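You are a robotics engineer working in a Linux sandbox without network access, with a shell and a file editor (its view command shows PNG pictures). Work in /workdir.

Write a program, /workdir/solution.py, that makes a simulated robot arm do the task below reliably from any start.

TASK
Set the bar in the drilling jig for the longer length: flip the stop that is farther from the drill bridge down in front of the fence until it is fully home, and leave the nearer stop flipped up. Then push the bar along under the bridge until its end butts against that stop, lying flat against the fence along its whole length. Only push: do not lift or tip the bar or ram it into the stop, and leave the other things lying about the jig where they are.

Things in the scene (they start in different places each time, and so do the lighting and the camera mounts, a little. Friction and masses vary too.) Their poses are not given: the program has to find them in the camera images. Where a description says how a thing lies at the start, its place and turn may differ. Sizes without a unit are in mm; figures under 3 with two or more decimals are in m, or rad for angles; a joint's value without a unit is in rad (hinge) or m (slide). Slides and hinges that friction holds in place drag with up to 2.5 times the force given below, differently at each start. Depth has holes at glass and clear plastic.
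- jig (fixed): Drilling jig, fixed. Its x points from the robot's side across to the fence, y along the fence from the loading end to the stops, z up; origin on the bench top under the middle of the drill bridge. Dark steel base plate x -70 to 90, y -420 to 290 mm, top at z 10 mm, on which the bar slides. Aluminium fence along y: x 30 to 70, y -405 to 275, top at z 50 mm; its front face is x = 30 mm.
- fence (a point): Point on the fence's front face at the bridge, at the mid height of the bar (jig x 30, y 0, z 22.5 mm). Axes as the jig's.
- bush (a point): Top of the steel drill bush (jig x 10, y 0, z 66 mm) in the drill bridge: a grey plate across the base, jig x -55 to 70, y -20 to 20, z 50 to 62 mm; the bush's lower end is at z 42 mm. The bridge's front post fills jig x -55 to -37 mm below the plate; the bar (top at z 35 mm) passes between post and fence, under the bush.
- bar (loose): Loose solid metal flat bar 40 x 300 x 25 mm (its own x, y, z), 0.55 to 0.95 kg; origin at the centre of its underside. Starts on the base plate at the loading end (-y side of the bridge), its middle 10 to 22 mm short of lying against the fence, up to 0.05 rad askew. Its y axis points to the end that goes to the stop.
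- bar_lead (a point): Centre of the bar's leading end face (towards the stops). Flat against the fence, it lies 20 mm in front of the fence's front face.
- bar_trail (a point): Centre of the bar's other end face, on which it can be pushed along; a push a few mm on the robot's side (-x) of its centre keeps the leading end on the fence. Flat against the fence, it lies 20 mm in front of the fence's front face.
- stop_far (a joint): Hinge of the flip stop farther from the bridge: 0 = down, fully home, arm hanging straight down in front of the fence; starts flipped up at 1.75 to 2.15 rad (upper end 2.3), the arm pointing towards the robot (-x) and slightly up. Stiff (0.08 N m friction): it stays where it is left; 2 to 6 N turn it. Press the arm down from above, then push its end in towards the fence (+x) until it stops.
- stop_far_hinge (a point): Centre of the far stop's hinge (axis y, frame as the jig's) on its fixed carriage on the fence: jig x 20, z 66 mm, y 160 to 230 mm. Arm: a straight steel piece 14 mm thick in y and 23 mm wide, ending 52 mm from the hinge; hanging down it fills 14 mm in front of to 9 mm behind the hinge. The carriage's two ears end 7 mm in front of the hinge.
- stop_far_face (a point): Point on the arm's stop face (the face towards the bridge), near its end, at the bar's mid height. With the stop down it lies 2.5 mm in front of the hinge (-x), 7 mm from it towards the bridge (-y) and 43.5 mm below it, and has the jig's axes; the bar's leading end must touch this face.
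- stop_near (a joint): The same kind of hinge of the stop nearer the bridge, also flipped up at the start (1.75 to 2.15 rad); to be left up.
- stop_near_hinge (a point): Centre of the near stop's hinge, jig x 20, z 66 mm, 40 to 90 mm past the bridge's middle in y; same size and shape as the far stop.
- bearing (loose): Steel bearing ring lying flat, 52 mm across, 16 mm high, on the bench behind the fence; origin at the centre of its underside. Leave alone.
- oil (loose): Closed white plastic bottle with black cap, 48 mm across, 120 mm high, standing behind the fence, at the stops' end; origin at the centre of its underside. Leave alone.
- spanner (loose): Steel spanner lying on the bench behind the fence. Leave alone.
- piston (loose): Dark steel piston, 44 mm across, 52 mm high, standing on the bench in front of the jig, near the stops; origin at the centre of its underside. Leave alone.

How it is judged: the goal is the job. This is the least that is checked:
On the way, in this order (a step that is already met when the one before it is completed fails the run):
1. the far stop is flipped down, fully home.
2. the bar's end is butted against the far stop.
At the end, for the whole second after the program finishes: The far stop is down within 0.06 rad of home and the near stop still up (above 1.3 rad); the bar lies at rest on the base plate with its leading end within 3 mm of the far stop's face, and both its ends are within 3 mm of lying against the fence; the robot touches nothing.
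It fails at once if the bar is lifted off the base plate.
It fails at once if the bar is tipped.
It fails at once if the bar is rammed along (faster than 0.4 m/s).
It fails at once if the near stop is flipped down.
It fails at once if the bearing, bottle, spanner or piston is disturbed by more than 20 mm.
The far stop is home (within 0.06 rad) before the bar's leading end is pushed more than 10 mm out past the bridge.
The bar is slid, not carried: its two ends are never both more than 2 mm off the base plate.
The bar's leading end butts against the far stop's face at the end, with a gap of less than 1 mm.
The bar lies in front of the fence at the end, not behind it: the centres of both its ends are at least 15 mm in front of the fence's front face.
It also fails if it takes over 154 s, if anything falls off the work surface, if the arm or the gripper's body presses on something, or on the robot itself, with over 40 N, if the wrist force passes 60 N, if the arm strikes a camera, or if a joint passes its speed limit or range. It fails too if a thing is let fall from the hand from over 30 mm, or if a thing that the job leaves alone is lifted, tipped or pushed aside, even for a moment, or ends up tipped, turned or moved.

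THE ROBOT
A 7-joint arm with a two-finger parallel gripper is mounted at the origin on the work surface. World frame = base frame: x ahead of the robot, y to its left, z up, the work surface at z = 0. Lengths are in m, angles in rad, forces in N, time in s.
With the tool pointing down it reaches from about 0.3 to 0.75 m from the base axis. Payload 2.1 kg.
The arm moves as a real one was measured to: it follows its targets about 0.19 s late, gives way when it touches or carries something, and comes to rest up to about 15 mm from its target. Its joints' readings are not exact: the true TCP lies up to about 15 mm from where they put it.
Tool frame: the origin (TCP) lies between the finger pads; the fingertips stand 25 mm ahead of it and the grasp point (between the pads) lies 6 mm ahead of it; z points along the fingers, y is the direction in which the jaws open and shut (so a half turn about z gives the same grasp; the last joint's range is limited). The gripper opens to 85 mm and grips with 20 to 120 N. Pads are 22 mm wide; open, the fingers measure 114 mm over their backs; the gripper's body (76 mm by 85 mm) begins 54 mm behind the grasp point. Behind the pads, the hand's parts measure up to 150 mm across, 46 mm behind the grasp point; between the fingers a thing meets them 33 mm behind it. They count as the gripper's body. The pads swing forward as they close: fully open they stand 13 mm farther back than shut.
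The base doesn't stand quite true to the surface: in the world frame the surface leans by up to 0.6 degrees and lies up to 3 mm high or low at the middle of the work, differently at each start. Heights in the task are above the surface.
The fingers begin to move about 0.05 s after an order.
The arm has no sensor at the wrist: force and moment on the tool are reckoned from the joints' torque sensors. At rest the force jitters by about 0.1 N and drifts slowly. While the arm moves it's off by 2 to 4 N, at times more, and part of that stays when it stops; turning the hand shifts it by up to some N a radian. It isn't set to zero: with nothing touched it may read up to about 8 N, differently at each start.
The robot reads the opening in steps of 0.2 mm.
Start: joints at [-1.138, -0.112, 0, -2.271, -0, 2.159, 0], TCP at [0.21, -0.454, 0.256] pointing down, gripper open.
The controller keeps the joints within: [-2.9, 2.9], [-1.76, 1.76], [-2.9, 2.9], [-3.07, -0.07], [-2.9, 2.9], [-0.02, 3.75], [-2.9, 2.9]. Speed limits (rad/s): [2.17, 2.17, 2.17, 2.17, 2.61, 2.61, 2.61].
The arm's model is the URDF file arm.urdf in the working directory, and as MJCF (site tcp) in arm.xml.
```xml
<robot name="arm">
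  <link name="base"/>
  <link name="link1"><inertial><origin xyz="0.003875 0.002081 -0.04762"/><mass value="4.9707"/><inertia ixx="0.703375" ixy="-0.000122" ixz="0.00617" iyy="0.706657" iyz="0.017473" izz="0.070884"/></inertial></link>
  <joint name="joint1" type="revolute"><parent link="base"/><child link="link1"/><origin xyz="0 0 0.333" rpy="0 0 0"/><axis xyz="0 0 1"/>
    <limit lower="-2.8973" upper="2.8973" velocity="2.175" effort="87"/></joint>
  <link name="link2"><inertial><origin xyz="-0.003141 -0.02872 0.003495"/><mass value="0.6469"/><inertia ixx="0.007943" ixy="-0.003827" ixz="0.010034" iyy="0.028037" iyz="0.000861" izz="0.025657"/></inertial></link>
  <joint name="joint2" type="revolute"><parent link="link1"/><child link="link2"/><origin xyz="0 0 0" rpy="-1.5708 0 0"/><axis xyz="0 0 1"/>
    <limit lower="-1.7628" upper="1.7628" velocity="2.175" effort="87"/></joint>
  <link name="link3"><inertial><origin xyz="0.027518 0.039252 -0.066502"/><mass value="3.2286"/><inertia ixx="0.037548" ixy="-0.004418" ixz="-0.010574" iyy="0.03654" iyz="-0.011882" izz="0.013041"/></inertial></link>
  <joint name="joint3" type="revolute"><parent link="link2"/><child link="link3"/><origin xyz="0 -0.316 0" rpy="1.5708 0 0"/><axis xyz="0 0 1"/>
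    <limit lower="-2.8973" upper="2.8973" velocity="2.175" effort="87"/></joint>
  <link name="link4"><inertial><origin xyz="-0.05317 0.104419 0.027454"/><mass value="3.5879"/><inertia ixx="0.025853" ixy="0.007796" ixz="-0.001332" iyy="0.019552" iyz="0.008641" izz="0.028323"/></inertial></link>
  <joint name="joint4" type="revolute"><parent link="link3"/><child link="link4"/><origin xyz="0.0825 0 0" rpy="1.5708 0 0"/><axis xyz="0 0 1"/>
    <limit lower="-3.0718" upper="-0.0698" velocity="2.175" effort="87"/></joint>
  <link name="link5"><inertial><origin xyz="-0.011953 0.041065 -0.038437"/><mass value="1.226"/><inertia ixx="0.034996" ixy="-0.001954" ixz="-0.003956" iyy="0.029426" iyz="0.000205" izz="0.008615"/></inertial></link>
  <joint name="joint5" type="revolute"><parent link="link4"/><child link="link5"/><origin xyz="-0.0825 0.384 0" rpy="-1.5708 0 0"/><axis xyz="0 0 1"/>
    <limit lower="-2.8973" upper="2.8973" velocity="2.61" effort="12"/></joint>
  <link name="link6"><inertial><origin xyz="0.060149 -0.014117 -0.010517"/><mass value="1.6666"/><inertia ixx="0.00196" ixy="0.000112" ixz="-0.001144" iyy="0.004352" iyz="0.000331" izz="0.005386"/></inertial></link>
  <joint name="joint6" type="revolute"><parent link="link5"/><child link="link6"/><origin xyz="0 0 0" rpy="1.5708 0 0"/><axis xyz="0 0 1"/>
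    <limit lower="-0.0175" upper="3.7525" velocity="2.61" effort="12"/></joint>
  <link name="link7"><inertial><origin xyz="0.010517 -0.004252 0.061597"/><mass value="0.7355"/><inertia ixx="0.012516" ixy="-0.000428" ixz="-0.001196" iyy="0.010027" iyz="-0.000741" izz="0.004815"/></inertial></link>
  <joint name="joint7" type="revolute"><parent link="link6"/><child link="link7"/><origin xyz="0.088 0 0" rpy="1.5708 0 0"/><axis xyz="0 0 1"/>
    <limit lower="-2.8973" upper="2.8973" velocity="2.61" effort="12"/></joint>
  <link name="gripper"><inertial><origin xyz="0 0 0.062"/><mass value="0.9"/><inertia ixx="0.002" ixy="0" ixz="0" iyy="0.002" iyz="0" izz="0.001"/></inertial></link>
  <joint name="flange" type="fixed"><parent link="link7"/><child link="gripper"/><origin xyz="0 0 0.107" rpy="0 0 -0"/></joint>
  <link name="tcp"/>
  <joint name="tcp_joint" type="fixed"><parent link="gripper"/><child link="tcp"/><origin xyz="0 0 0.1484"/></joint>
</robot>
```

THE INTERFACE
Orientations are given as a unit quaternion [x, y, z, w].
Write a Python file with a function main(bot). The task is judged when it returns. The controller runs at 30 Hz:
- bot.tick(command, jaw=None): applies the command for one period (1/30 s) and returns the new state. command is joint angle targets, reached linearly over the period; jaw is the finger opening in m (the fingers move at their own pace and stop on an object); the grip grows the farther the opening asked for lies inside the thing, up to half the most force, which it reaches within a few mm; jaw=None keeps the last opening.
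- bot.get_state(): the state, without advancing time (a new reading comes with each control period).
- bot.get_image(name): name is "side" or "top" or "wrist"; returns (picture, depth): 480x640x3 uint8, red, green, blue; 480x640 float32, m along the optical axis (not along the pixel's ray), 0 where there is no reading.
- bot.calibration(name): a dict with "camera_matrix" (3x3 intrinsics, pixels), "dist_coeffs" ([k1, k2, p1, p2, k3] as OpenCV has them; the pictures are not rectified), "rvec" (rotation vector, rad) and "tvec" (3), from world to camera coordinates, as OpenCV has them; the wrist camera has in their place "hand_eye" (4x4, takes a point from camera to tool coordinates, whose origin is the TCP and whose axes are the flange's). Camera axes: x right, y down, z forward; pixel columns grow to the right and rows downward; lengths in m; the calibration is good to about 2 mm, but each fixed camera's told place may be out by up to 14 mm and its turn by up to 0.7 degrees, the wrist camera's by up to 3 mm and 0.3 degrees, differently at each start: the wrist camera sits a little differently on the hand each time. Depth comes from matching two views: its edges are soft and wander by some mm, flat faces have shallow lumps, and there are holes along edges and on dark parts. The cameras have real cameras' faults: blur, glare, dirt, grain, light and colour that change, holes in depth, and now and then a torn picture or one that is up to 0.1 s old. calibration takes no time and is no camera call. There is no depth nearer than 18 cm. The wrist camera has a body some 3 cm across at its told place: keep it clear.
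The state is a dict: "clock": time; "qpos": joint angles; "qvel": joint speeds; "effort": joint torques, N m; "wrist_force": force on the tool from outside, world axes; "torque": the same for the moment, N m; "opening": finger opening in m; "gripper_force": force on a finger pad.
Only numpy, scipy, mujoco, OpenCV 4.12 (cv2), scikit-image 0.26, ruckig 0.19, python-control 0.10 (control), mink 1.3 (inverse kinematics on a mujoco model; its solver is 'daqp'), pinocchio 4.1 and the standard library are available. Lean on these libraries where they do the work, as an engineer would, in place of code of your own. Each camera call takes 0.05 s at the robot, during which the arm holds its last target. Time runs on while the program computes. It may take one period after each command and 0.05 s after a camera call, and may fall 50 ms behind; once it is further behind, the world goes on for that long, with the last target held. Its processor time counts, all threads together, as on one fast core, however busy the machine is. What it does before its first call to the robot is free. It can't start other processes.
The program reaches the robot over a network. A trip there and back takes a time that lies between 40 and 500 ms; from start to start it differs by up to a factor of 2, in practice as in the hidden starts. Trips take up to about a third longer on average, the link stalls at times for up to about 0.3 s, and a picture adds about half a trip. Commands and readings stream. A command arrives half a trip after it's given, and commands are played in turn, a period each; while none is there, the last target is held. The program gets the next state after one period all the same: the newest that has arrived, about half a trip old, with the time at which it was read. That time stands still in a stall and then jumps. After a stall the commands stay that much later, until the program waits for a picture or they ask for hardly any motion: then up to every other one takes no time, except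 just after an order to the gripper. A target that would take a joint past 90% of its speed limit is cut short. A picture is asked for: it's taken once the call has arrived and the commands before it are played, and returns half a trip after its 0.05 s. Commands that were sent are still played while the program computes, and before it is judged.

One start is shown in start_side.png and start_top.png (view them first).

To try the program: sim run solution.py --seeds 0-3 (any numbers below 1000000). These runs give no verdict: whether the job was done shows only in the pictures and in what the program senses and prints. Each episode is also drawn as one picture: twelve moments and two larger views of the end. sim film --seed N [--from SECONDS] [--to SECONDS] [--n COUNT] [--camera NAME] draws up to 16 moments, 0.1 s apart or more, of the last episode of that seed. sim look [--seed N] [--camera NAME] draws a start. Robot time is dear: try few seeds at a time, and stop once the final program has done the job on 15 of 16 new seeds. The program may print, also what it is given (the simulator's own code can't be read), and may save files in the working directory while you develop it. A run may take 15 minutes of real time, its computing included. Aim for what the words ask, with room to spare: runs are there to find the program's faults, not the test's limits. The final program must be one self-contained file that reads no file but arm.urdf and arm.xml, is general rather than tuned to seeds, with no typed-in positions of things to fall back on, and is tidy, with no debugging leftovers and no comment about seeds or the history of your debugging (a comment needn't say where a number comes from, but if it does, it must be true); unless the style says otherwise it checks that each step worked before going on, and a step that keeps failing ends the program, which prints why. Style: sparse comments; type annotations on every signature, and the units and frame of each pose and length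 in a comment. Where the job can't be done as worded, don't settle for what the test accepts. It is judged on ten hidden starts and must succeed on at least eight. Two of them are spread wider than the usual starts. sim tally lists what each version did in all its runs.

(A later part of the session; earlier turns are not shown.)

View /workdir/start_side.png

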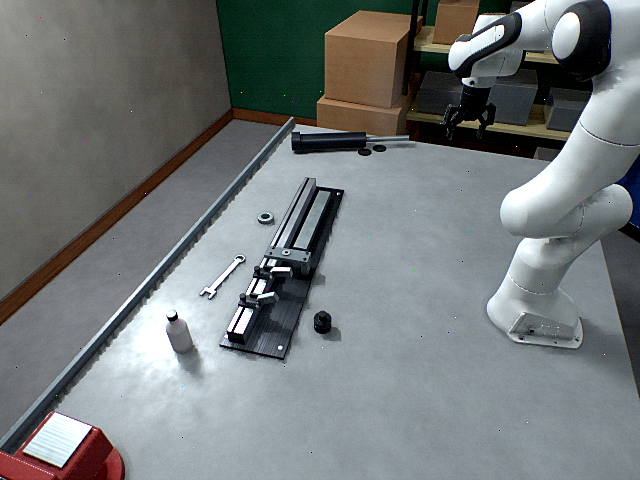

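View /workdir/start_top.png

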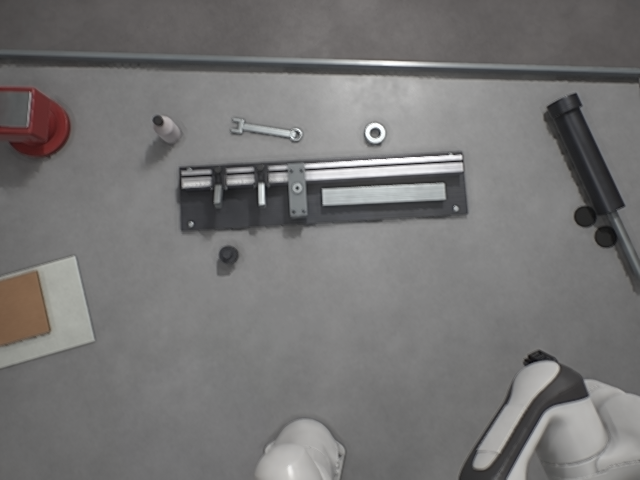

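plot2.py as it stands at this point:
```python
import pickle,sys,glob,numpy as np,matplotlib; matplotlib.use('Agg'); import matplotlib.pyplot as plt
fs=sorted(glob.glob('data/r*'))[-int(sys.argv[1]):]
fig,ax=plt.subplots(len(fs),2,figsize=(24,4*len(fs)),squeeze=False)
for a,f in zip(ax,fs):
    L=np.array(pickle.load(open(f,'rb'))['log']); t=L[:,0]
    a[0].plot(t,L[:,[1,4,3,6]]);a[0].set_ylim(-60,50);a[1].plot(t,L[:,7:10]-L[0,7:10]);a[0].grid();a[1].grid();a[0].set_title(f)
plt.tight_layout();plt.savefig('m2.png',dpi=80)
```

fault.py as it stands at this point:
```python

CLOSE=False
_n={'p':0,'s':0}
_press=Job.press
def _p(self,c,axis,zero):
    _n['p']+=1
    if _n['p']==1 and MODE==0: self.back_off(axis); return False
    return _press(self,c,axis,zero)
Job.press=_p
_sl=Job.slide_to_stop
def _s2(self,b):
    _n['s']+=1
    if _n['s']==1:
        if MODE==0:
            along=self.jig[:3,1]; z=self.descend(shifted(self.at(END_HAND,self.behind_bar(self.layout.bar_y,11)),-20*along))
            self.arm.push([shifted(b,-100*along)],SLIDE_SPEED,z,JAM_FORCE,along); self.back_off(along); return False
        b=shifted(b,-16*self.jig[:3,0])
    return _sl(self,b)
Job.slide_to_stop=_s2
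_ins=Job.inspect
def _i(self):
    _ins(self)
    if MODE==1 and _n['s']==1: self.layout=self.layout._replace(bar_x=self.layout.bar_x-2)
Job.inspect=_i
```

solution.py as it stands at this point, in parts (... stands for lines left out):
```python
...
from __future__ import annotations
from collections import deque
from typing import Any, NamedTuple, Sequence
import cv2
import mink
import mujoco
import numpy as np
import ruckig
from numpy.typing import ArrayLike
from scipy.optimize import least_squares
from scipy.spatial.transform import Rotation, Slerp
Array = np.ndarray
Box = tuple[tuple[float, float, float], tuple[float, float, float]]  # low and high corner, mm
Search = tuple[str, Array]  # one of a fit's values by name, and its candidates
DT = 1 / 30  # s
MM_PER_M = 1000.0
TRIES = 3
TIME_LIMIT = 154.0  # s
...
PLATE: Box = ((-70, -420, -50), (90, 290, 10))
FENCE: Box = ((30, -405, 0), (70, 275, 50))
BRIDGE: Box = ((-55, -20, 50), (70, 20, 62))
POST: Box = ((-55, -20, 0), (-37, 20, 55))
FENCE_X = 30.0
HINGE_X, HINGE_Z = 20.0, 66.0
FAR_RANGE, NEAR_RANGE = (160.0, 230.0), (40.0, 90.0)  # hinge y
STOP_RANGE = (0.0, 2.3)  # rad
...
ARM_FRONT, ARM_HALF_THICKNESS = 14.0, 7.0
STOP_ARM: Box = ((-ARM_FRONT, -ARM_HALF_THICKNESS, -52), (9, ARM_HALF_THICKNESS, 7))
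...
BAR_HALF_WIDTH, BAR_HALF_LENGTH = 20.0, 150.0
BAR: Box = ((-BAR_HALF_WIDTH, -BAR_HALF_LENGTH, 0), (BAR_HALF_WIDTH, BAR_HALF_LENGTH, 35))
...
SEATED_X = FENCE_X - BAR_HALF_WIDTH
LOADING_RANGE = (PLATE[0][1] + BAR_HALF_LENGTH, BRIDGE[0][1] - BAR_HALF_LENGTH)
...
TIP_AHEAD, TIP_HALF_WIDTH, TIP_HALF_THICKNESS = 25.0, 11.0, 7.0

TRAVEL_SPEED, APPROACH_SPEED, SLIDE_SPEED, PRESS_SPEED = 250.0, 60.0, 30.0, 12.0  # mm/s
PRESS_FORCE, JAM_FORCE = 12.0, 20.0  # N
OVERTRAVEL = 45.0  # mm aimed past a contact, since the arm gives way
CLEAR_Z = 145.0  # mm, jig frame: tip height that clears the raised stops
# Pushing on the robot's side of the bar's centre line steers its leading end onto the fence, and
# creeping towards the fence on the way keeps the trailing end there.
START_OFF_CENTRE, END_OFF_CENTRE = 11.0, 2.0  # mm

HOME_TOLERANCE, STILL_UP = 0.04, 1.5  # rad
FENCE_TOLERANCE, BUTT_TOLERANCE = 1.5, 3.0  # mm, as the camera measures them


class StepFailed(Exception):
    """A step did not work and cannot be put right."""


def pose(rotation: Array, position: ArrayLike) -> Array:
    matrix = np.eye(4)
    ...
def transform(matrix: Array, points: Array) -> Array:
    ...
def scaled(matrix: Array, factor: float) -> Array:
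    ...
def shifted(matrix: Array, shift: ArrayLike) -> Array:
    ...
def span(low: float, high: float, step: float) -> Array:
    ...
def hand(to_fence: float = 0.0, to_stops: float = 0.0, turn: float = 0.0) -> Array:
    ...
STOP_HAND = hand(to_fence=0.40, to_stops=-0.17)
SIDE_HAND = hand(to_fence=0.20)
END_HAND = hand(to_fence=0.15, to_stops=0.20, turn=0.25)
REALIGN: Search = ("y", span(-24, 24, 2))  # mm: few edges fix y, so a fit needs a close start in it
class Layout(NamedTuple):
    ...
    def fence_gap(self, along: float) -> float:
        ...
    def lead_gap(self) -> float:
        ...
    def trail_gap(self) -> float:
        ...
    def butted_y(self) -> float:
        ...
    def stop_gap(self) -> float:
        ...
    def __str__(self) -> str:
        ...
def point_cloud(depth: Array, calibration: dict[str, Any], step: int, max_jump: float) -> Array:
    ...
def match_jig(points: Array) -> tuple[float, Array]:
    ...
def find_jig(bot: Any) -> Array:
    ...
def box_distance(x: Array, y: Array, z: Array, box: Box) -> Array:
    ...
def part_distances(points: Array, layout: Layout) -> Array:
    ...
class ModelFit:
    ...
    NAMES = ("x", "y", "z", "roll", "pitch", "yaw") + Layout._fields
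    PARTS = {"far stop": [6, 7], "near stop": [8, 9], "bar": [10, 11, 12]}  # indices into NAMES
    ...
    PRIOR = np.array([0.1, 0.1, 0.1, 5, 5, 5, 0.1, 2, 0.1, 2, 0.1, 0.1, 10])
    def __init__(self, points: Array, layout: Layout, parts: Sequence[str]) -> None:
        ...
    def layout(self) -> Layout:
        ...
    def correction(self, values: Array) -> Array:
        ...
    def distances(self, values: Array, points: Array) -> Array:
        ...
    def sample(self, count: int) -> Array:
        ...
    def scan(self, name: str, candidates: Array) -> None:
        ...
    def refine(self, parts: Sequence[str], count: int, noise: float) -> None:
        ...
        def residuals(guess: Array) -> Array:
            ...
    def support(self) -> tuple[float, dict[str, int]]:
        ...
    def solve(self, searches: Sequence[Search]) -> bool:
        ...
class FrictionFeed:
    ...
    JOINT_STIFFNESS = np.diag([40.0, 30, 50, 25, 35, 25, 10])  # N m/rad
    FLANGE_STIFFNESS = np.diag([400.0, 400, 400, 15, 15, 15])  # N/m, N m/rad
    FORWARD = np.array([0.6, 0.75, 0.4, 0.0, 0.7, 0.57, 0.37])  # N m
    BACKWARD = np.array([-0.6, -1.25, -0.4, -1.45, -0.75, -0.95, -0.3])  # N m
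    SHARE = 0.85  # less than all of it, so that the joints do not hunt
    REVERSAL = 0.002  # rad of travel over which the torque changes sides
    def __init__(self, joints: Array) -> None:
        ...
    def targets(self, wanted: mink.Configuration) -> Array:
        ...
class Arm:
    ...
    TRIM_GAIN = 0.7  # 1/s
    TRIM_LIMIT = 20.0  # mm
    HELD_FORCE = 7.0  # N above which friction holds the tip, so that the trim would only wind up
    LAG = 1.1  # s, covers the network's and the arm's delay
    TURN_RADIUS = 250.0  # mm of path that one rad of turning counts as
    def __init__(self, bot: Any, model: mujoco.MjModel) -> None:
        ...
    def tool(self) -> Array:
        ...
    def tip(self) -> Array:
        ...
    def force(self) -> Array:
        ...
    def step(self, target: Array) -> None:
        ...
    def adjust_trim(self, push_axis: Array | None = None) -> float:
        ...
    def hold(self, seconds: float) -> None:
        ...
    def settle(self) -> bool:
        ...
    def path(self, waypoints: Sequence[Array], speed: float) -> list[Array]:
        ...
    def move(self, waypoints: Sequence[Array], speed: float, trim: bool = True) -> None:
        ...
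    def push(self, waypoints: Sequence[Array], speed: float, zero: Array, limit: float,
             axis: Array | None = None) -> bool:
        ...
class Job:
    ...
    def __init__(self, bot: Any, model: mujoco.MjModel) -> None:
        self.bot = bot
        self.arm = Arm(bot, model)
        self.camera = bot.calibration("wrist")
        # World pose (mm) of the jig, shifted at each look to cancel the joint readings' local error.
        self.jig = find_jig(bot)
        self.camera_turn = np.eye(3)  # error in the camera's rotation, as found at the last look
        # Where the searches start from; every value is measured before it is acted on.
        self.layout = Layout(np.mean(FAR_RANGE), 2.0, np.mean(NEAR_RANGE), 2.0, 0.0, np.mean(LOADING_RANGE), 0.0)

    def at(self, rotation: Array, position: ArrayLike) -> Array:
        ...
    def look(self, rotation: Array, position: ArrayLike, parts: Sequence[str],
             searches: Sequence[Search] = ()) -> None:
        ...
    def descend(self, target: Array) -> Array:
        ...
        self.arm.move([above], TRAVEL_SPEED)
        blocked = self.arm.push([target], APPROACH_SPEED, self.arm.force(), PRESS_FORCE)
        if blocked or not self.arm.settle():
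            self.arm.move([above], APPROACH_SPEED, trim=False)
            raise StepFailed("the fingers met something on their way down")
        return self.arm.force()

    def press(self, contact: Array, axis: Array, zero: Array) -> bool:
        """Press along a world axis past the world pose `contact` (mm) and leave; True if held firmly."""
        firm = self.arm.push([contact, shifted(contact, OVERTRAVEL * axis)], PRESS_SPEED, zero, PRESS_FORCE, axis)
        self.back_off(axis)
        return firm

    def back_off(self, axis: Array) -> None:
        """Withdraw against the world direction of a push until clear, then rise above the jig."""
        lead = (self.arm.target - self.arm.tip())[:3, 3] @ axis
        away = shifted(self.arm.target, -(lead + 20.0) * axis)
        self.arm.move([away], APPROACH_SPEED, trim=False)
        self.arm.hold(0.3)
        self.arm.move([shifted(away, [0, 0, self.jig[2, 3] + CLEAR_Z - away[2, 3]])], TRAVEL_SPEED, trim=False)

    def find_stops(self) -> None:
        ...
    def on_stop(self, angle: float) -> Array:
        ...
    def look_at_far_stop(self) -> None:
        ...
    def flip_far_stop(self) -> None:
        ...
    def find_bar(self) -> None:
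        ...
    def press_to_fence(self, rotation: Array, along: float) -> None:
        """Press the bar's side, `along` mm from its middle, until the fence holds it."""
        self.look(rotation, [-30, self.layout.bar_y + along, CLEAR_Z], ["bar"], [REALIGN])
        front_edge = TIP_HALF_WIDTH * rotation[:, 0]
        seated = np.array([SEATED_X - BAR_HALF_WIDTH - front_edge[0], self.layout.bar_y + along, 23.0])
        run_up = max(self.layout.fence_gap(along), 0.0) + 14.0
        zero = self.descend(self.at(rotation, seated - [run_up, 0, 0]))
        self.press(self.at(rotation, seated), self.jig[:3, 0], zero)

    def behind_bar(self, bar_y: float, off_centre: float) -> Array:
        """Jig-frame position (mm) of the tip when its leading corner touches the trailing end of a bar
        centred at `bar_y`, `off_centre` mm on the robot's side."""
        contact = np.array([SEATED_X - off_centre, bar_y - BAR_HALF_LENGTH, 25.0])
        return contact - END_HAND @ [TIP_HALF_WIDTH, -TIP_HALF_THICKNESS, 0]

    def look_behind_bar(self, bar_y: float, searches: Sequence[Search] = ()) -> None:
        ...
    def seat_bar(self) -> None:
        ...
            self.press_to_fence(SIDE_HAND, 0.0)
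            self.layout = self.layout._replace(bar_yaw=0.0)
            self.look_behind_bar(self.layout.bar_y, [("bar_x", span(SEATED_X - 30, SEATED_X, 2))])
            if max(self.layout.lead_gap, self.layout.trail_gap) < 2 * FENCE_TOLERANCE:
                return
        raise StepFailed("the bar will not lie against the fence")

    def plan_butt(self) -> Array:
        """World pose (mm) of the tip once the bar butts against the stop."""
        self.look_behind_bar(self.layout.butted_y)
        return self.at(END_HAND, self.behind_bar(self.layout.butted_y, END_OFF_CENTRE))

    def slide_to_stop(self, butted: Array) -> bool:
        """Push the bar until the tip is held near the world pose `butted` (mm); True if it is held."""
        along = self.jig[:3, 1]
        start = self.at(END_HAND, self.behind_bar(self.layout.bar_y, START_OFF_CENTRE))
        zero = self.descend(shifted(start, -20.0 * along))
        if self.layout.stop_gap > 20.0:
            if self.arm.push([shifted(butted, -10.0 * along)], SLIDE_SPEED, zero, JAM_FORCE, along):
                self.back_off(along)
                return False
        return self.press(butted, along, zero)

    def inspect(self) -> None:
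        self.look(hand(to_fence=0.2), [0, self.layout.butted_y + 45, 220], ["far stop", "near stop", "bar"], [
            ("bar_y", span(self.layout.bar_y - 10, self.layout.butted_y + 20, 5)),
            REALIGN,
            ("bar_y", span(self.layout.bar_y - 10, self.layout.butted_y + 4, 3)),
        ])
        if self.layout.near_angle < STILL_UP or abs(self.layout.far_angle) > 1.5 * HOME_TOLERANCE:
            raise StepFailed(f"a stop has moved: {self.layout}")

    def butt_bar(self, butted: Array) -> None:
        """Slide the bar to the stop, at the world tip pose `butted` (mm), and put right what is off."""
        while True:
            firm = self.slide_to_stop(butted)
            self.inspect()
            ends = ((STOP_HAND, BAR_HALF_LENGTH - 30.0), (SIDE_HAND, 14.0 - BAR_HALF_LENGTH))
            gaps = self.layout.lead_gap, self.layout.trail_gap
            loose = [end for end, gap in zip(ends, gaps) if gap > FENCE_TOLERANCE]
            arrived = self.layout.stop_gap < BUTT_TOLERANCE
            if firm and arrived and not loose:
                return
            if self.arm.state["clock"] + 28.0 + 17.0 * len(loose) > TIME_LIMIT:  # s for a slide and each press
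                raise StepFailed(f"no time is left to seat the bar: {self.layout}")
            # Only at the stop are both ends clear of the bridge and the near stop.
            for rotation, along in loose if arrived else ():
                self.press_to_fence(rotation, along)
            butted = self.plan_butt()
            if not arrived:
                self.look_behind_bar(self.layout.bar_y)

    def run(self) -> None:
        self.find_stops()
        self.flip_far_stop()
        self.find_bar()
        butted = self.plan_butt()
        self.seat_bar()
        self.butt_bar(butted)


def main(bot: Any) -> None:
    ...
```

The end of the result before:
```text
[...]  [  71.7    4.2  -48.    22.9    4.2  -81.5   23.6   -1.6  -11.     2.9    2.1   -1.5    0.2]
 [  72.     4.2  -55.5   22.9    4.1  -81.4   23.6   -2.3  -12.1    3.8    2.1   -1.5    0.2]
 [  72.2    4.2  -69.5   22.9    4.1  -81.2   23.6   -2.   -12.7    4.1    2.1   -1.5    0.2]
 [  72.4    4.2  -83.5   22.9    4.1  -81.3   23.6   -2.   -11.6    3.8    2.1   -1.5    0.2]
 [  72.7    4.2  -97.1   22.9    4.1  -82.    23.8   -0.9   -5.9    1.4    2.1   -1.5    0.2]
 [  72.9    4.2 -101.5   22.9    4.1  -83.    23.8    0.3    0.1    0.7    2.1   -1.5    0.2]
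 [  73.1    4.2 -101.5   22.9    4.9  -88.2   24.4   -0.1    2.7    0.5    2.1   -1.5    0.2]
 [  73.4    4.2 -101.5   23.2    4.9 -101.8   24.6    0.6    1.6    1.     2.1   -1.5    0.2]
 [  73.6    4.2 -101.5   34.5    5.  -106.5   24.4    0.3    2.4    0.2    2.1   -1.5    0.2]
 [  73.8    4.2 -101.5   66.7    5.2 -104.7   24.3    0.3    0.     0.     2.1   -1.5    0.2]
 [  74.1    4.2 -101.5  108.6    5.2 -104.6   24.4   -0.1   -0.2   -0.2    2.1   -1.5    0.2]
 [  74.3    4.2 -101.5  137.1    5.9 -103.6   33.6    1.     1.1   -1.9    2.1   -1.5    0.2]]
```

```bash
cd /workdir; cat > edit4.py <<'E'
s=open('solution.py').read()
def rep(a,b):
    global s
    assert s.count(a)==1,a
    s=s.replace(a,b)
def between(a,b,new):
    global s
    i=s.index(a); j=s.index(b,i); s=s[:i]+new+s[j:]
between('    def press(self','    def back_off','''    def press(self, contact: Array, axis: Array, zero: Array, preload: ArrayLike = (0, 0, 0)) -> float | None:
        """Press along a world axis at the world pose `contact` (mm), aiming `preload` (mm, world) to the
        side once there, and leave. Returns how far past `contact` (mm) the tip was held, or None."""
        loaded = shifted(contact, preload)
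        waypoints = [contact, shifted(loaded, 8.0 * axis), shifted(loaded, OVERTRAVEL * axis)]
        held = self.arm.push(waypoints, PRESS_SPEED, zero, PRESS_FORCE, axis)
        past = float((self.arm.tip() - contact)[:3, 3] @ axis)
        self.back_off(axis)
        return past if held else None

''')
rep('''        self.press(self.at(rotation, seated), self.jig[:3, 0], zero)
''','''        past = self.press(self.at(rotation, seated), self.jig[:3, 0], zero)
        if past is not None and abs(past) < TOUCH_TOLERANCE:
            self.touch_offset = past
''')
rep('''        # Where the searches''','''        self.touch_offset = 0.0  # mm in jig x by which the tip must be aimed farther than the camera says
        # Where the searches''')
rep("np.array([SEATED_X - off_centre,","np.array([SEATED_X - off_centre + self.touch_offset,")
between('    def plan_butt','    def inspect','''    def slide_to_stop(self, jig_at_stop: Array) -> bool:
        """Push the bar to the stop; True if it is held there. `jig_at_stop` is the jig's world pose (mm)
        as seen from above the end of the push."""
        across, along = self.jig[:3, 0], self.jig[:3, 1]
        start = self.at(END_HAND, self.behind_bar(self.layout.bar_y, START_OFF_CENTRE))
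        butted = jig_at_stop @ pose(END_HAND, self.behind_bar(self.layout.butted_y, END_OFF_CENTRE))
        zero = self.descend(shifted(start, -20.0 * along))
        if self.layout.stop_gap > 20.0:
            if self.arm.push([shifted(butted, -10.0 * along)], SLIDE_SPEED, zero, JAM_FORCE, along):
                self.back_off(along)
                return False
        past = self.press(butted, along, zero, FENCE_PRELOAD * across)
        return past is not None and abs(past) < TOUCH_TOLERANCE

''')
rep('''    def slide_to_stop''','''    def look_at_end_of_push(self) -> Array:
        """The jig's world pose (mm) as seen from above the place where the push will end."""
        self.look_behind_bar(self.layout.butted_y)
        return self.jig.copy()

    def slide_to_stop''')
rep('''    def butt_bar(self, butted: Array) -> None:
        """Slide the bar to the stop, at the world tip pose `butted` (mm), and put right what is off."""''','''    def butt_bar(self, jig_at_stop: Array) -> None:
        """Slide the bar to the stop, look at the result, and put right whatever is off."""''')
rep("firm = self.slide_to_stop(butted)","held = self.slide_to_stop(jig_at_stop)")
rep("if firm and arrived","if held and arrived")
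rep("            butted = self.plan_butt()","            jig_at_stop = self.look_at_end_of_push()")
rep("        butted = self.plan_butt()","        jig_at_stop = self.look_at_end_of_push()")
rep("self.butt_bar(butted)","self.butt_bar(jig_at_stop)")
rep('''START_OFF_CENTRE, END_OFF_CENTRE = 11.0, 2.0  # mm
''','''START_OFF_CENTRE, END_OFF_CENTRE = 12.0, 4.0  # mm
FENCE_PRELOAD = 4.0  # mm aimed towards the fence while butting, so that letting go does not drag the bar off
''')
rep('''as the camera measures them
''','''as the camera measures them
TOUCH_TOLERANCE = 9.0  # mm between where a contact is expected and where it is felt
''')
rep("28.0 + 17.0 * len(loose)","24.0 + 17.0 * len(loose)")
open('solution.py','w').write(s)
E
python edit4.py; sed -i 's/def _p(self,c,axis,zero):/def _p(self,c,axis,zero,*a):/; s/return _press(self,c,axis,zero)/r=_press(self,c,axis,zero,*a); print("past",r); return r/' fault.py
(cat solution.py hooks.py fault.py; echo MODE=1) > dev1.py; sim run dev1.py --seeds 3 | grep -v ' fit '; python plot2.py 1; cat solution.py
```

View /workdir/m2.png

```text
seed 3: ran (125.25 s, 0.82 s of it while the program computed)
  peaks (forces smoothed over 0.04 s; joint_speed as a share of its limit): {'wrist_N': 21.83, 'joint_speed': 0.53}
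  printed:
    coarse 0.839 [578.   -58.     2.31] 0.02
    5.4 look far 165.7 1.968 near 59.5 1.91 bar_y -220.0 gaps lead 10.00 trail 10.00 stop 228.71
    8.2 look far 167.4 1.976 near 59.5 1.91 bar_y -220.0 gaps lead 10.00 trail 10.00 stop 230.44
    20.7 back_off tip [  0.92 166.16  21.45] target [ 34.18 166.71  28.78]
    past 5.056534312754948
    25.6 look far 168.1 0.006 near 59.5 1.91 bar_y -220.0 gaps lead 10.00 trail 10.00 stop 231.13
    29.3 look far 168.1 0.006 near 59.5 1.91 bar_y -216.6 gaps lead 15.01 trail 27.13 stop 227.74
    32.0 look far 168.1 0.006 near 59.5 1.91 bar_y -217.1 gaps lead 15.00 trail 27.56 stop 228.18
    34.6 look far 168.1 0.006 near 59.5 1.91 bar_y -212.7 gaps lead 15.06 trail 27.06 stop 223.81
    46.1 back_off tip [ -14.92 -213.12   23.66] target [  13.23 -212.68   23.  ]
    past 5.86168254801755
    52.0 look far 168.1 0.006 near 59.5 1.91 bar_y -213.1 gaps lead 0.36 trail -0.37 stop 224.22
    68.9 back_off tip [  -3.98 -139.88   24.59] target [  -4.82 -101.45   22.21]
    past 6.5712987784275665
    75.1 look far 168.1 0.013 near 62.5 1.91 bar_y 10.5 gaps lead -0.03 trail 9.26 stop 0.59
    77.9 look far 168.1 0.013 near 62.5 1.91 bar_y 9.7 gaps lead -0.13 trail 9.33 stop 1.42
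    87.1 back_off tip [-15.62 128.76  23.45] target [  9.32 129.7   23.  ]
    past 4.516238193228762
    93.2 look far 168.1 0.013 near 62.5 1.91 bar_y 10.6 gaps lead 0.86 trail -0.06 stop 0.51
    101.6 back_off tip [ -15.48 -125.16   23.57] target [  14.69 -125.4    23.  ]
    past 5.296974335949445
    107.0 look far 168.1 0.013 near 62.5 1.91 bar_y 11.2 gaps lead 0.05 trail -0.19 stop -0.05
    117.2 back_off tip [   3.86 -144.72   21.66] target [   6.47 -104.11   21.8 ]
    past 3.219480526617667
    123.5 look far 169.5 0.007 near 63.5 1.92 bar_y 14.1 gaps lead -0.15 trail 0.05 stop -1.63
    Done: far stop at 0.01 rad, near stop at 1.92 rad, bar's ends -0.1 and 0.1 mm from the fence, -1.6 mm from the stop.
    data/r1799217317701537788.pkl
seed 3 drawn, picture: /workdir/pics/film_13_3.png
1 run
"""Flip the jig's far stop down, then push the bar along the fence until it butts against it.

Lengths are in mm, angles in rad and forces in N; the robot's metres are converted at its interface.
Poses are 4x4 matrices. Jig frame: x across to the fence, y along it to the stops, z up, origin on
the bench under the bridge. Tip frame: the tool's axes, origin at the middle of the shut fingertips.
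"""
from __future__ import annotations

from collections import deque
from typing import Any, NamedTuple, Sequence

import cv2
import mink
import mujoco
import numpy as np
import ruckig
from numpy.typing import ArrayLike
from scipy.optimize import least_squares
from scipy.spatial.transform import Rotation, Slerp

Array = np.ndarray
Box = tuple[tuple[float, float, float], tuple[float, float, float]]  # low and high corner, mm
Search = tuple[str, Array]  # one of a fit's values by name, and its candidates

DT = 1 / 30  # s
MM_PER_M = 1000.0
TRIES = 3
TIME_LIMIT = 154.0  # s

# Jig frame, mm.
PLATE: Box = ((-70, -420, -50), (90, 290, 10))
FENCE: Box = ((30, -405, 0), (70, 275, 50))
BRIDGE: Box = ((-55, -20, 50), (70, 20, 62))
POST: Box = ((-55, -20, 0), (-37, 20, 55))
FENCE_X = 30.0
HINGE_X, HINGE_Z = 20.0, 66.0
FAR_RANGE, NEAR_RANGE = (160.0, 230.0), (40.0, 90.0)  # hinge y
STOP_RANGE = (0.0, 2.3)  # rad
# From the hinge with the stop down, mm.
ARM_FRONT, ARM_HALF_THICKNESS = 14.0, 7.0
STOP_ARM: Box = ((-ARM_FRONT, -ARM_HALF_THICKNESS, -52), (9, ARM_HALF_THICKNESS, 7))
# From the bench under the bar's middle, along the bar's axes, mm.
BAR_HALF_WIDTH, BAR_HALF_LENGTH = 20.0, 150.0
BAR: Box = ((-BAR_HALF_WIDTH, -BAR_HALF_LENGTH, 0), (BAR_HALF_WIDTH, BAR_HALF_LENGTH, 35))
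# Jig frame, mm: the bar's middle x against the fence, and its middle y at the loading end.
SEATED_X = FENCE_X - BAR_HALF_WIDTH
LOADING_RANGE = (PLATE[0][1] + BAR_HALF_LENGTH, BRIDGE[0][1] - BAR_HALF_LENGTH)

# Tool frame, mm.
TIP_AHEAD, TIP_HALF_WIDTH, TIP_HALF_THICKNESS = 25.0, 11.0, 7.0

TRAVEL_SPEED, APPROACH_SPEED, SLIDE_SPEED, PRESS_SPEED = 250.0, 60.0, 30.0, 12.0  # mm/s
PRESS_FORCE, JAM_FORCE = 12.0, 20.0  # N
OVERTRAVEL = 45.0  # mm aimed past a contact, since the arm gives way
CLEAR_Z = 145.0  # mm, jig frame: tip height that clears the raised stops
# Pushing on the robot's side of the bar's centre line steers its leading end onto the fence, and
# creeping towards the fence on the way keeps the trailing end there.
START_OFF_CENTRE, END_OFF_CENTRE = 12.0, 4.0  # mm
FENCE_PRELOAD = 4.0  # mm aimed towards the fence while butting, so that letting go does not drag the bar off

HOME_TOLERANCE, STILL_UP = 0.04, 1.5  # rad
FENCE_TOLERANCE, BUTT_TOLERANCE = 1.5, 3.0  # mm, as the camera measures them
TOUCH_TOLERANCE = 9.0  # mm between where a contact is expected and where it is felt


class StepFailed(Exception):
    """A step did not work and cannot be put right."""


def pose(rotation: Array, position: ArrayLike) -> Array:
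    matrix = np.eye(4)
    matrix[:3, :3], matrix[:3, 3] = rotation, position
    return matrix


def transform(matrix: Array, points: Array) -> Array:
    return points @ matrix[:3, :3].T + matrix[:3, 3]


def scaled(matrix: Array, factor: float) -> Array:
    return pose(matrix[:3, :3], matrix[:3, 3] * factor)


def shifted(matrix: Array, shift: ArrayLike) -> Array:
    return pose(matrix[:3, :3], matrix[:3, 3] + shift)


def span(low: float, high: float, step: float) -> Array:
    return np.arange(low, high + step / 2, step)


def hand(to_fence: float = 0.0, to_stops: float = 0.0, turn: float = 0.0) -> Array:
    """Tool rotation in the jig frame: pointing down, jaws along y, then turned and slanted (rad)."""
    return Rotation.from_euler("zyx", [turn, -to_fence, to_stops]).as_matrix() @ np.diag([1.0, -1.0, -1.0])


# Slanted so that only the fingertip's edge touches; at the stops the hand leans clear of the near one.
STOP_HAND = hand(to_fence=0.40, to_stops=-0.17)
SIDE_HAND = hand(to_fence=0.20)
END_HAND = hand(to_fence=0.15, to_stops=0.20, turn=0.25)

REALIGN: Search = ("y", span(-24, 24, 2))  # mm: few edges fix y, so a fit needs a close start in it


# ---------------------------------------------------------------- perception


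class Layout(NamedTuple):
    """The jig's movable parts: positions in the jig frame (mm), angles in rad."""

    far_y: float
    far_angle: float
    near_y: float
    near_angle: float
    bar_x: float
    bar_y: float
    bar_yaw: float

    def fence_gap(self, along: float) -> float:
        """Gap (mm) between bar and fence, `along` mm from the bar's middle towards its leading end."""
        return SEATED_X - self.bar_x + along * np.sin(self.bar_yaw)

    @property
    def lead_gap(self) -> float:
        return self.fence_gap(BAR_HALF_LENGTH)

    @property
    def trail_gap(self) -> float:
        return self.fence_gap(-BAR_HALF_LENGTH)

    @property
    def butted_y(self) -> float:
        """The bar's middle y when it butts against the far stop."""
        return self.far_y - ARM_HALF_THICKNESS - BAR_HALF_LENGTH

    @property
    def stop_gap(self) -> float:
        return self.butted_y - self.bar_y

    def __str__(self) -> str:
        return (f"far stop at {self.far_angle:.2f} rad, near stop at {self.near_angle:.2f} rad, bar's ends "
                f"{self.lead_gap:.1f} and {self.trail_gap:.1f} mm from the fence, {self.stop_gap:.1f} mm from the stop")


def point_cloud(depth: Array, calibration: dict[str, Any], step: int, max_jump: float) -> Array:
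    """Camera-frame points (mm) of every `step`-th pixel, except where depth jumps by `max_jump` mm."""
    depth = depth * MM_PER_M
    kernel = np.ones((3, 3), np.uint8)
    jump = cv2.dilate(depth, kernel) - cv2.erode(np.where(depth > 0, depth, np.inf), kernel)
    rows, columns = (step * i for i in np.nonzero(((depth > 0) & (jump < max_jump))[::step, ::step]))
    if not len(rows):
        return np.empty((0, 3))
    pixels = np.column_stack([columns, rows]).astype(np.float32)[:, None]
    rays = cv2.undistortPoints(pixels, calibration["camera_matrix"], calibration["dist_coeffs"])[:, 0]
    return np.column_stack([rays, np.ones(len(rays))]) * depth[rows, columns, None]


def match_jig(points: Array) -> tuple[float, Array]:
    """Match the jig's heights to world points (mm); gives the correlation and its world pose (mm)."""
    cell, corner, shape = 4.0, np.array([200.0, -700.0]), (190, 350)  # world grid over the reach, mm
    cells = np.floor((points[:, :2] - corner) / cell).astype(int)
    keep = np.all((cells >= 0) & (cells < shape), axis=1) & (np.abs(points[:, 2]) < 150)
    points, cells = points[keep], cells[keep]
    if len(points) < 1000:
        return 0.0, np.eye(4)

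    basis = np.column_stack([points[:, :2], np.ones(len(points))])
    height = points[:, 2] - np.median(points[:, 2])
    for band in (20, 10, 6, 5):
        on_bench = np.abs(height) < band
        bench = np.linalg.lstsq(basis[on_bench], points[on_bench, 2], rcond=None)[0]
        height = points[:, 2] - basis @ bench
    heights = np.zeros(shape, np.float32)
    np.maximum.at(heights, tuple(cells.T), np.clip(height, 0, BRIDGE[1][2]))

    reach = np.array([45, 110])  # cells from the template's corner to the jig's origin
    across, along = cell * np.mgrid[-reach[0]:reach[0], -reach[1]:80]
    matches = []
    for yaw in np.arange(-0.45, 0.45, 0.01):
        x, y = np.cos(yaw) * across + np.sin(yaw) * along, np.cos(yaw) * along - np.sin(yaw) * across
        template = np.zeros(x.shape, np.float32)
        for low, high in (PLATE, FENCE, BRIDGE):
            template[(x > low[0]) & (x < high[0]) & (y > low[1]) & (y < high[1])] = high[2]
        _, score, _, place = cv2.minMaxLoc(cv2.matchTemplate(heights, template, cv2.TM_CCOEFF_NORMED))
        matches.append((score, yaw, place[::-1]))
    score, yaw, place = max(matches)
    x, y = corner + cell * (place + reach + 0.5)
    return score, pose(Rotation.from_euler("z", yaw).as_matrix(), [x, y, bench @ [x, y, 1]])


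def find_jig(bot: Any) -> Array:
    """Rough world pose (mm) of the jig from the fixed cameras."""
    for name in ("top", "top", "side"):
        calibration = bot.calibration(name)
        world_in_camera = pose(cv2.Rodrigues(calibration["rvec"])[0], calibration["tvec"] * MM_PER_M)
        points = point_cloud(bot.get_image(name)[1], calibration, step=1, max_jump=np.inf)
        score, jig = match_jig(transform(np.linalg.inv(world_in_camera), points))
        if score > 0.6:
            return jig
    raise StepFailed("the jig was not found in the fixed cameras' pictures")


def box_distance(x: Array, y: Array, z: Array, box: Box) -> Array:
    """Signed distance (mm) of points from a box in the same frame."""
    a, b, c = (np.maximum(low - v, v - high) for v, low, high in zip((x, y, z), *box))
    outside = np.sqrt(np.maximum(a, 0) ** 2 + np.maximum(b, 0) ** 2 + np.maximum(c, 0) ** 2)
    return outside + np.minimum(np.maximum(np.maximum(a, b), c), 0)


def part_distances(points: Array, layout: Layout) -> Array:
    """Signed distances (mm) of jig-frame points from: far stop, near stop, bar, fixed parts, bench."""
    x, y, z = np.ascontiguousarray(points.T)
    distances = []
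    for hinge_y, angle in ((layout.far_y, layout.far_angle), (layout.near_y, layout.near_angle)):
        cos, sin, dx, dz = np.cos(angle), np.sin(angle), x - HINGE_X, z - HINGE_Z
        distances.append(box_distance(cos * dx - sin * dz, y - hinge_y, sin * dx + cos * dz, STOP_ARM))
    cos, sin, dx, dy = np.cos(layout.bar_yaw), np.sin(layout.bar_yaw), x - layout.bar_x, y - layout.bar_y
    distances.append(box_distance(cos * dx + sin * dy, cos * dy - sin * dx, z, BAR))
    distances += [box_distance(x, y, z, box) for box in (PLATE, FENCE, BRIDGE, POST)]
    return np.array(distances + [z])


class ModelFit:
    """Fits the jig's shape, and the named movable parts, to points roughly in the jig frame (mm)."""

    NAMES = ("x", "y", "z", "roll", "pitch", "yaw") + Layout._fields
    PARTS = {"far stop": [6, 7], "near stop": [8, 9], "bar": [10, 11, 12]}  # indices into NAMES
    # Weak pull towards the previous values, per mm or rad, which holds whatever the view leaves open.
    PRIOR = np.array([0.1, 0.1, 0.1, 5, 5, 5, 0.1, 2, 0.1, 2, 0.1, 0.1, 10])

    def __init__(self, points: Array, layout: Layout, parts: Sequence[str]) -> None:
        self.points, self.parts = points, parts
        self.centre = points.mean(axis=0)
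        self.values = np.concatenate([np.zeros(6), layout])

    @property
    def layout(self) -> Layout:
        return Layout(*self.values[6:])

    def correction(self, values: Array) -> Array:
        """Pose (mm) that takes the points into the true jig frame."""
        rotation = Rotation.from_rotvec(values[3:6]).as_matrix()
        return pose(rotation, self.centre + values[:3] - rotation @ self.centre)

    def distances(self, values: Array, points: Array) -> Array:
        return part_distances(transform(self.correction(values), points), Layout(*values[6:]))

    def sample(self, count: int) -> Array:
        """Points mostly from the raised parts, without the carriages, which the model lacks."""
        x, y, z = transform(self.correction(self.values), self.points).T
        by_stop = np.minimum(np.abs(y - self.layout.far_y), np.abs(y - self.layout.near_y)) < 20
        on_carriage = by_stop & (x > 10) & (z > 52)
        raised = z > PLATE[1][2] + 3
        groups = (self.points[raised & ~on_carriage], 0.75), (self.points[~raised], 0.25)
        return np.vstack([group[::1 + int(len(group) / (share * count))] for group, share in groups])

    def scan(self, name: str, candidates: Array) -> None:
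        """Set one value to the candidate that fits best."""
        index, points = self.NAMES.index(name), self.sample(3000)
        trials = np.tile(self.values, (len(candidates), 1))
        trials[:, index] = candidates
        costs = [np.minimum(np.abs(self.distances(trial, points).min(axis=0)), 10).mean() for trial in trials]
        self.values = trials[np.argmin(costs)]

    def refine(self, parts: Sequence[str], count: int, noise: float) -> None:
        """Robust least squares over the jig's pose and the given parts; `noise` in mm."""
        free = np.concatenate([np.arange(6), *(self.PARTS[part] for part in parts)])
        points, start, values = self.sample(count), self.values[free], self.values.copy()

        def residuals(guess: Array) -> Array:
            values[free] = guess
            return np.concatenate([self.distances(values, points).min(axis=0), (guess - start) * self.PRIOR[free]])

        self.values[free] = least_squares(
            residuals, start, loss="cauchy", f_scale=noise, x_scale=1 / self.PRIOR[free], ftol=1e-5, max_nfev=20
        ).x

    def support(self) -> tuple[float, dict[str, int]]:
< truncated lines 311-401 >
...R_M)))
        for _ in range(2):
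            velocity = mink.solve_ik(self.commanded, [self.reach, self.elbow], DT, "daqp",
                                     damping=1e-6, limits=self.limits)
            self.commanded.integrate_inplace(velocity, DT)
        self.state = self.bot.tick(self.friction.targets(self.commanded), jaw=0.0)
        self.forces.append(self.state["wrist_force"])

    def adjust_trim(self, push_axis: Array | None = None) -> float:
        """Integrate the tip's error (mm, returned) from the recent path, but not along a push."""
        errors = np.array(self.recent) - self.tip()[:3, 3]
        error = errors[np.argmin(np.linalg.norm(errors, axis=1))]
        if push_axis is not None:
            error = error - push_axis * (error @ push_axis)
        self.trim = np.clip(self.trim + self.TRIM_GAIN * DT * error, -self.TRIM_LIMIT, self.TRIM_LIMIT)
        return float(np.linalg.norm(error))

    def hold(self, seconds: float) -> None:
        for _ in range(round(seconds / DT)):
            self.step(self.target)

    def settle(self) -> bool:
        """Wait in free space for the tip to reach its target; False if it stays well off."""
        for tick in range(round(4.0 / DT)):
            self.step(self.target)
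            error = self.adjust_trim()  # mm
            if error < 1.5 and tick >= self.recent.maxlen:
                break
        return error < 6.0

    def path(self, waypoints: Sequence[Array], speed: float) -> list[Array]:
        """World poses (mm), one per period, from the present target through the waypoints."""
        poses = np.array([self.target, *waypoints])
        positions, rotations = poses[:, :3, 3], Rotation.from_matrix(poses[:, :3, :3])
        turns = (rotations[1:] * rotations[:-1].inv()).magnitude()
        lengths = np.maximum(np.linalg.norm(np.diff(positions, axis=0), axis=1), self.TURN_RADIUS * turns)
        knots = np.concatenate([[0], np.cumsum(lengths + 1e-6)])

        request, profile = ruckig.InputParameter(1), ruckig.Trajectory(1)
        request.current_position, request.target_position = [0.0], [knots[-1]]
        request.max_velocity, request.max_acceleration, request.max_jerk = [speed], [400.0], [2000.0]
        ruckig.Ruckig(1).calculate(request, profile)
        times = np.minimum(np.arange(DT, profile.duration + 2 * DT, DT), profile.duration)
        progress = np.clip([profile.at_time(t)[0][0] for t in times], 0, knots[-1])
        places = np.column_stack([np.interp(progress, knots, axis) for axis in positions.T])
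        return [pose(r, p) for r, p in zip(Slerp(knots, rotations)(progress).as_matrix(), places)]

    def move(self, waypoints: Sequence[Array], speed: float, trim: bool = True) -> None:
        """Follow world poses (mm) without watching the force."""
        for target in self.path(waypoints, speed):
            self.step(target)
            if trim:
                self.adjust_trim()

    def push(self, waypoints: Sequence[Array], speed: float, zero: Array, limit: float,
             axis: Array | None = None) -> bool:
        """Follow world poses (mm); stop and return True once the force, along `axis` if given, is
        `limit` N from the reading `zero`."""
        for target in self.path(waypoints, speed):
            self.step(target)
            load = zero - self.force()
            size = np.linalg.norm(load)
            if (size if axis is None else load @ axis) > limit or size > limit + 10:
                return True
            if size < self.HELD_FORCE:
                self.adjust_trim(axis)
        return False


# ----------------------------------------------------------------------- job


class Job:
    """The steps of the task. Each contact is planned from a wrist picture taken right above it."""

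    def __init__(self, bot: Any, model: mujoco.MjModel) -> None:
        self.bot = bot
        self.arm = Arm(bot, model)
        self.camera = bot.calibration("wrist")
        # World pose (mm) of the jig, shifted at each look to cancel the joint readings' local error.
        self.jig = find_jig(bot)
        self.camera_turn = np.eye(3)  # error in the camera's rotation, as found at the last look
        self.touch_offset = 0.0  # mm in jig x by which the tip must be aimed farther than the camera says
        # Where the searches start from; every value is measured before it is acted on.
        self.layout = Layout(np.mean(FAR_RANGE), 2.0, np.mean(NEAR_RANGE), 2.0, 0.0, np.mean(LOADING_RANGE), 0.0)

    def at(self, rotation: Array, position: ArrayLike) -> Array:
        """World pose of a tip pose given in the jig frame (mm)."""
        return self.jig @ pose(rotation, position)

    def look(self, rotation: Array, position: ArrayLike, parts: Sequence[str],
             searches: Sequence[Search] = ()) -> None:
        """Put the tip at a jig-frame pose (mm), then measure the jig and the named parts."""
        self.arm.move([self.at(rotation, position)], TRAVEL_SPEED, trim=False)
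        for _ in range(TRIES):
            self.arm.hold(0.6)
            depth = self.bot.get_image("wrist")[1]
            self.arm.hold(DT)
            tip = np.linalg.inv(self.jig) @ self.arm.tip()
            tip[:3, :3] = self.camera_turn @ tip[:3, :3]
            camera = tip @ np.linalg.inv(self.arm.tip_in_tool) @ scaled(self.camera["hand_eye"], MM_PER_M)
            points = transform(camera, point_cloud(depth, self.camera, step=2, max_jump=7.0))
            points = points[(points[:, 0] > PLATE[0][0] - 25) & (points[:, 0] < PLATE[1][0])]
            if len(points) < 3000:
                continue
            fit = ModelFit(points, self.layout, parts)
            if fit.solve(searches):
                correction = fit.correction(fit.values)
                self.jig[:3, 3] -= self.jig[:3, :3] @ (correction @ tip - tip)[:3, 3]
                self.camera_turn = correction[:3, :3] @ self.camera_turn
                self.layout = fit.layout
                return
        raise StepFailed(f"the wrist camera could not make out the jig with its {' and '.join(parts)}")

    def descend(self, target: Array) -> Array:
        """Come straight down to a world pose (mm); returns the force reading there, touching nothing."""
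        above = target.copy()
        above[2, 3] = self.arm.target[2, 3]
        self.arm.move([above], TRAVEL_SPEED)
        blocked = self.arm.push([target], APPROACH_SPEED, self.arm.force(), PRESS_FORCE)
        if blocked or not self.arm.settle():
            self.arm.move([above], APPROACH_SPEED, trim=False)
            raise StepFailed("the fingers met something on their way down")
        return self.arm.force()

    def press(self, contact: Array, axis: Array, zero: Array, preload: ArrayLike = (0, 0, 0)) -> float | None:
        """Press along a world axis at the world pose `contact` (mm), aiming `preload` (mm, world) to the
        side once there, and leave. Returns how far past `contact` (mm) the tip was held, or None."""
        loaded = shifted(contact, preload)
        waypoints = [contact, shifted(loaded, 8.0 * axis), shifted(loaded, OVERTRAVEL * axis)]
        held = self.arm.push(waypoints, PRESS_SPEED, zero, PRESS_FORCE, axis)
        past = float((self.arm.tip() - contact)[:3, 3] @ axis)
        self.back_off(axis)
        return past if held else None

    def back_off(self, axis: Array) -> None:
        """Withdraw against the world direction of a push until clear, then rise above the jig."""
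        lead = (self.arm.target - self.arm.tip())[:3, 3] @ axis
        away = shifted(self.arm.target, -(lead + 20.0) * axis)
        self.arm.move([away], APPROACH_SPEED, trim=False)
        self.arm.hold(0.3)
        self.arm.move([shifted(away, [0, 0, self.jig[2, 3] + CLEAR_Z - away[2, 3]])], TRAVEL_SPEED, trim=False)

    def find_stops(self) -> None:
        self.look(hand(), [0, 110, 220], ["far stop", "near stop"], [
            *((name, span(-54, 54, 3)) for name in "zxyzx"),
            ("far_y", span(FAR_RANGE[0] - 20, FAR_RANGE[1] + 30, 3)),
            ("near_y", span(NEAR_RANGE[0] - 10, NEAR_RANGE[1] + 30, 3)),
        ])

    def on_stop(self, angle: float) -> Array:
        """World pose (mm) of the tip resting on the far stop's arm when that stands at `angle`."""
        lever = np.interp(angle, [0.3, 1.0], [33.0, 40.0])  # mm from the hinge
        along = np.array([-np.sin(angle), 0, -np.cos(angle)])
        normal = np.array([-np.cos(angle), 0, np.sin(angle)])
        contact = np.array([HINGE_X, self.layout.far_y, HINGE_Z]) + lever * along + ARM_FRONT * normal
        # The touching edge passes from the tip's rear to its front as the arm comes down.
        edge = np.interp(angle, [1.0, 1.9], [TIP_HALF_WIDTH, -TIP_HALF_WIDTH])
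        return self.at(STOP_HAND, contact - edge * STOP_HAND[:, 0])

    def look_at_far_stop(self) -> None:
        self.look(STOP_HAND, [-10, self.layout.far_y, CLEAR_Z], ["far stop"],
                  [REALIGN, ("far_angle", span(*STOP_RANGE, 0.08))])

    def flip_far_stop(self) -> None:
        self.look_at_far_stop()
        across = self.jig[:3, 0]
        for _ in range(TRIES):
            angles = np.linspace(max(self.layout.far_angle, 0.3) + 0.3, 0.2, 20)
            zero = self.descend(self.on_stop(angles[0]))
            if self.arm.push([self.on_stop(angle) for angle in angles[1:]], 1.5 * PRESS_SPEED, zero, JAM_FORCE):
                self.back_off(across)
            else:
                self.press(self.on_stop(0.0), across, zero)
            self.look_at_far_stop()
            if abs(self.layout.far_angle) < HOME_TOLERANCE:
                return
        raise StepFailed(f"the far stop will not go home: it stands at {self.layout.far_angle:.2f} rad")

    def find_bar(self) -> None:
        self.look(hand(), [0, np.mean(LOADING_RANGE) + 50, 220], ["bar"], [
            *((name, span(-30, 30, 3)) for name in "zxy"),
            ("bar_x", span(SEATED_X - 51, SEATED_X, 3)),
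            ("bar_y", span(LOADING_RANGE[0] - 30, LOADING_RANGE[1] + 30, 3)),
        ])

    def press_to_fence(self, rotation: Array, along: float) -> None:
        """Press the bar's side, `along` mm from its middle, until the fence holds it."""
        self.look(rotation, [-30, self.layout.bar_y + along, CLEAR_Z], ["bar"], [REALIGN])
        front_edge = TIP_HALF_WIDTH * rotation[:, 0]
        seated = np.array([SEATED_X - BAR_HALF_WIDTH - front_edge[0], self.layout.bar_y + along, 23.0])
        run_up = max(self.layout.fence_gap(along), 0.0) + 14.0
        zero = self.descend(self.at(rotation, seated - [run_up, 0, 0]))
        past = self.press(self.at(rotation, seated), self.jig[:3, 0], zero)
        if past is not None and abs(past) < TOUCH_TOLERANCE:
            self.touch_offset = past

    def behind_bar(self, bar_y: float, off_centre: float) -> Array:
        """Jig-frame position (mm) of the tip when its leading corner touches the trailing end of a bar
        centred at `bar_y`, `off_centre` mm on the robot's side."""
        contact = np.array([SEATED_X - off_centre + self.touch_offset, bar_y - BAR_HALF_LENGTH, 25.0])
        return contact - END_HAND @ [TIP_HALF_WIDTH, -TIP_HALF_THICKNESS, 0]

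    def look_behind_bar(self, bar_y: float, searches: Sequence[Search] = ()) -> None:
        self.look(END_HAND, [*self.behind_bar(bar_y, 0.0)[:2], 115], ["bar"], [*searches, REALIGN])

    def seat_bar(self) -> None:
        for _ in range(TRIES):
            self.press_to_fence(SIDE_HAND, 0.0)
            self.layout = self.layout._replace(bar_yaw=0.0)
            self.look_behind_bar(self.layout.bar_y, [("bar_x", span(SEATED_X - 30, SEATED_X, 2))])
            if max(self.layout.lead_gap, self.layout.trail_gap) < 2 * FENCE_TOLERANCE:
                return
        raise StepFailed("the bar will not lie against the fence")

    def look_at_end_of_push(self) -> Array:
        """The jig's world pose (mm) as seen from above the place where the push will end."""
        self.look_behind_bar(self.layout.butted_y)
        return self.jig.copy()

    def slide_to_stop(self, jig_at_stop: Array) -> bool:
        """Push the bar to the stop; True if it is held there. `jig_at_stop` is the jig's world pose (mm)
        as seen from above the end of the push."""
        across, along = self.jig[:3, 0], self.jig[:3, 1]
        start = self.at(END_HAND, self.behind_bar(self.layout.bar_y, START_OFF_CENTRE))
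        butted = jig_at_stop @ pose(END_HAND, self.behind_bar(self.layout.butted_y, END_OFF_CENTRE))
        zero = self.descend(shifted(start, -20.0 * along))
        if self.layout.stop_gap > 20.0:
            if self.arm.push([shifted(butted, -10.0 * along)], SLIDE_SPEED, zero, JAM_FORCE, along):
                self.back_off(along)
                return False
        past = self.press(butted, along, zero, FENCE_PRELOAD * across)
        return past is not None and abs(past) < TOUCH_TOLERANCE

    def inspect(self) -> None:
        self.look(hand(to_fence=0.2), [0, self.layout.butted_y + 45, 220], ["far stop", "near stop", "bar"], [
            ("bar_y", span(self.layout.bar_y - 10, self.layout.butted_y + 20, 5)),
            REALIGN,
            ("bar_y", span(self.layout.bar_y - 10, self.layout.butted_y + 4, 3)),
        ])
        if self.layout.near_angle < STILL_UP or abs(self.layout.far_angle) > 1.5 * HOME_TOLERANCE:
            raise StepFailed(f"a stop has moved: {self.layout}")

    def butt_bar(self, jig_at_stop: Array) -> None:
        """Slide the bar to the stop, look at the result, and put right whatever is off."""
        while True:
            held = self.slide_to_stop(jig_at_stop)
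            self.inspect()
            ends = ((STOP_HAND, BAR_HALF_LENGTH - 30.0), (SIDE_HAND, 14.0 - BAR_HALF_LENGTH))
            gaps = self.layout.lead_gap, self.layout.trail_gap
            loose = [end for end, gap in zip(ends, gaps) if gap > FENCE_TOLERANCE]
            arrived = self.layout.stop_gap < BUTT_TOLERANCE
            if held and arrived and not loose:
                return
            if self.arm.state["clock"] + 24.0 + 17.0 * len(loose) > TIME_LIMIT:  # s for a slide and each press
                raise StepFailed(f"no time is left to seat the bar: {self.layout}")
            # Only at the stop are both ends clear of the bridge and the near stop.
            for rotation, along in loose if arrived else ():
                self.press_to_fence(rotation, along)
            jig_at_stop = self.look_at_end_of_push()
            if not arrived:
                self.look_behind_bar(self.layout.bar_y)

    def run(self) -> None:
        self.find_stops()
        self.flip_far_stop()
        self.find_bar()
        jig_at_stop = self.look_at_end_of_push()
        self.seat_bar()
        self.butt_bar(jig_at_stop)


def main(bot: Any) -> None:
    try:
        job = Job(bot, mujoco.MjModel.from_xml_path("arm.xml"))
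        job.run()
    except StepFailed as reason:
        print(f"Stopped: {reason}.")
        return
    print(f"Done: {job.layout}.")
```

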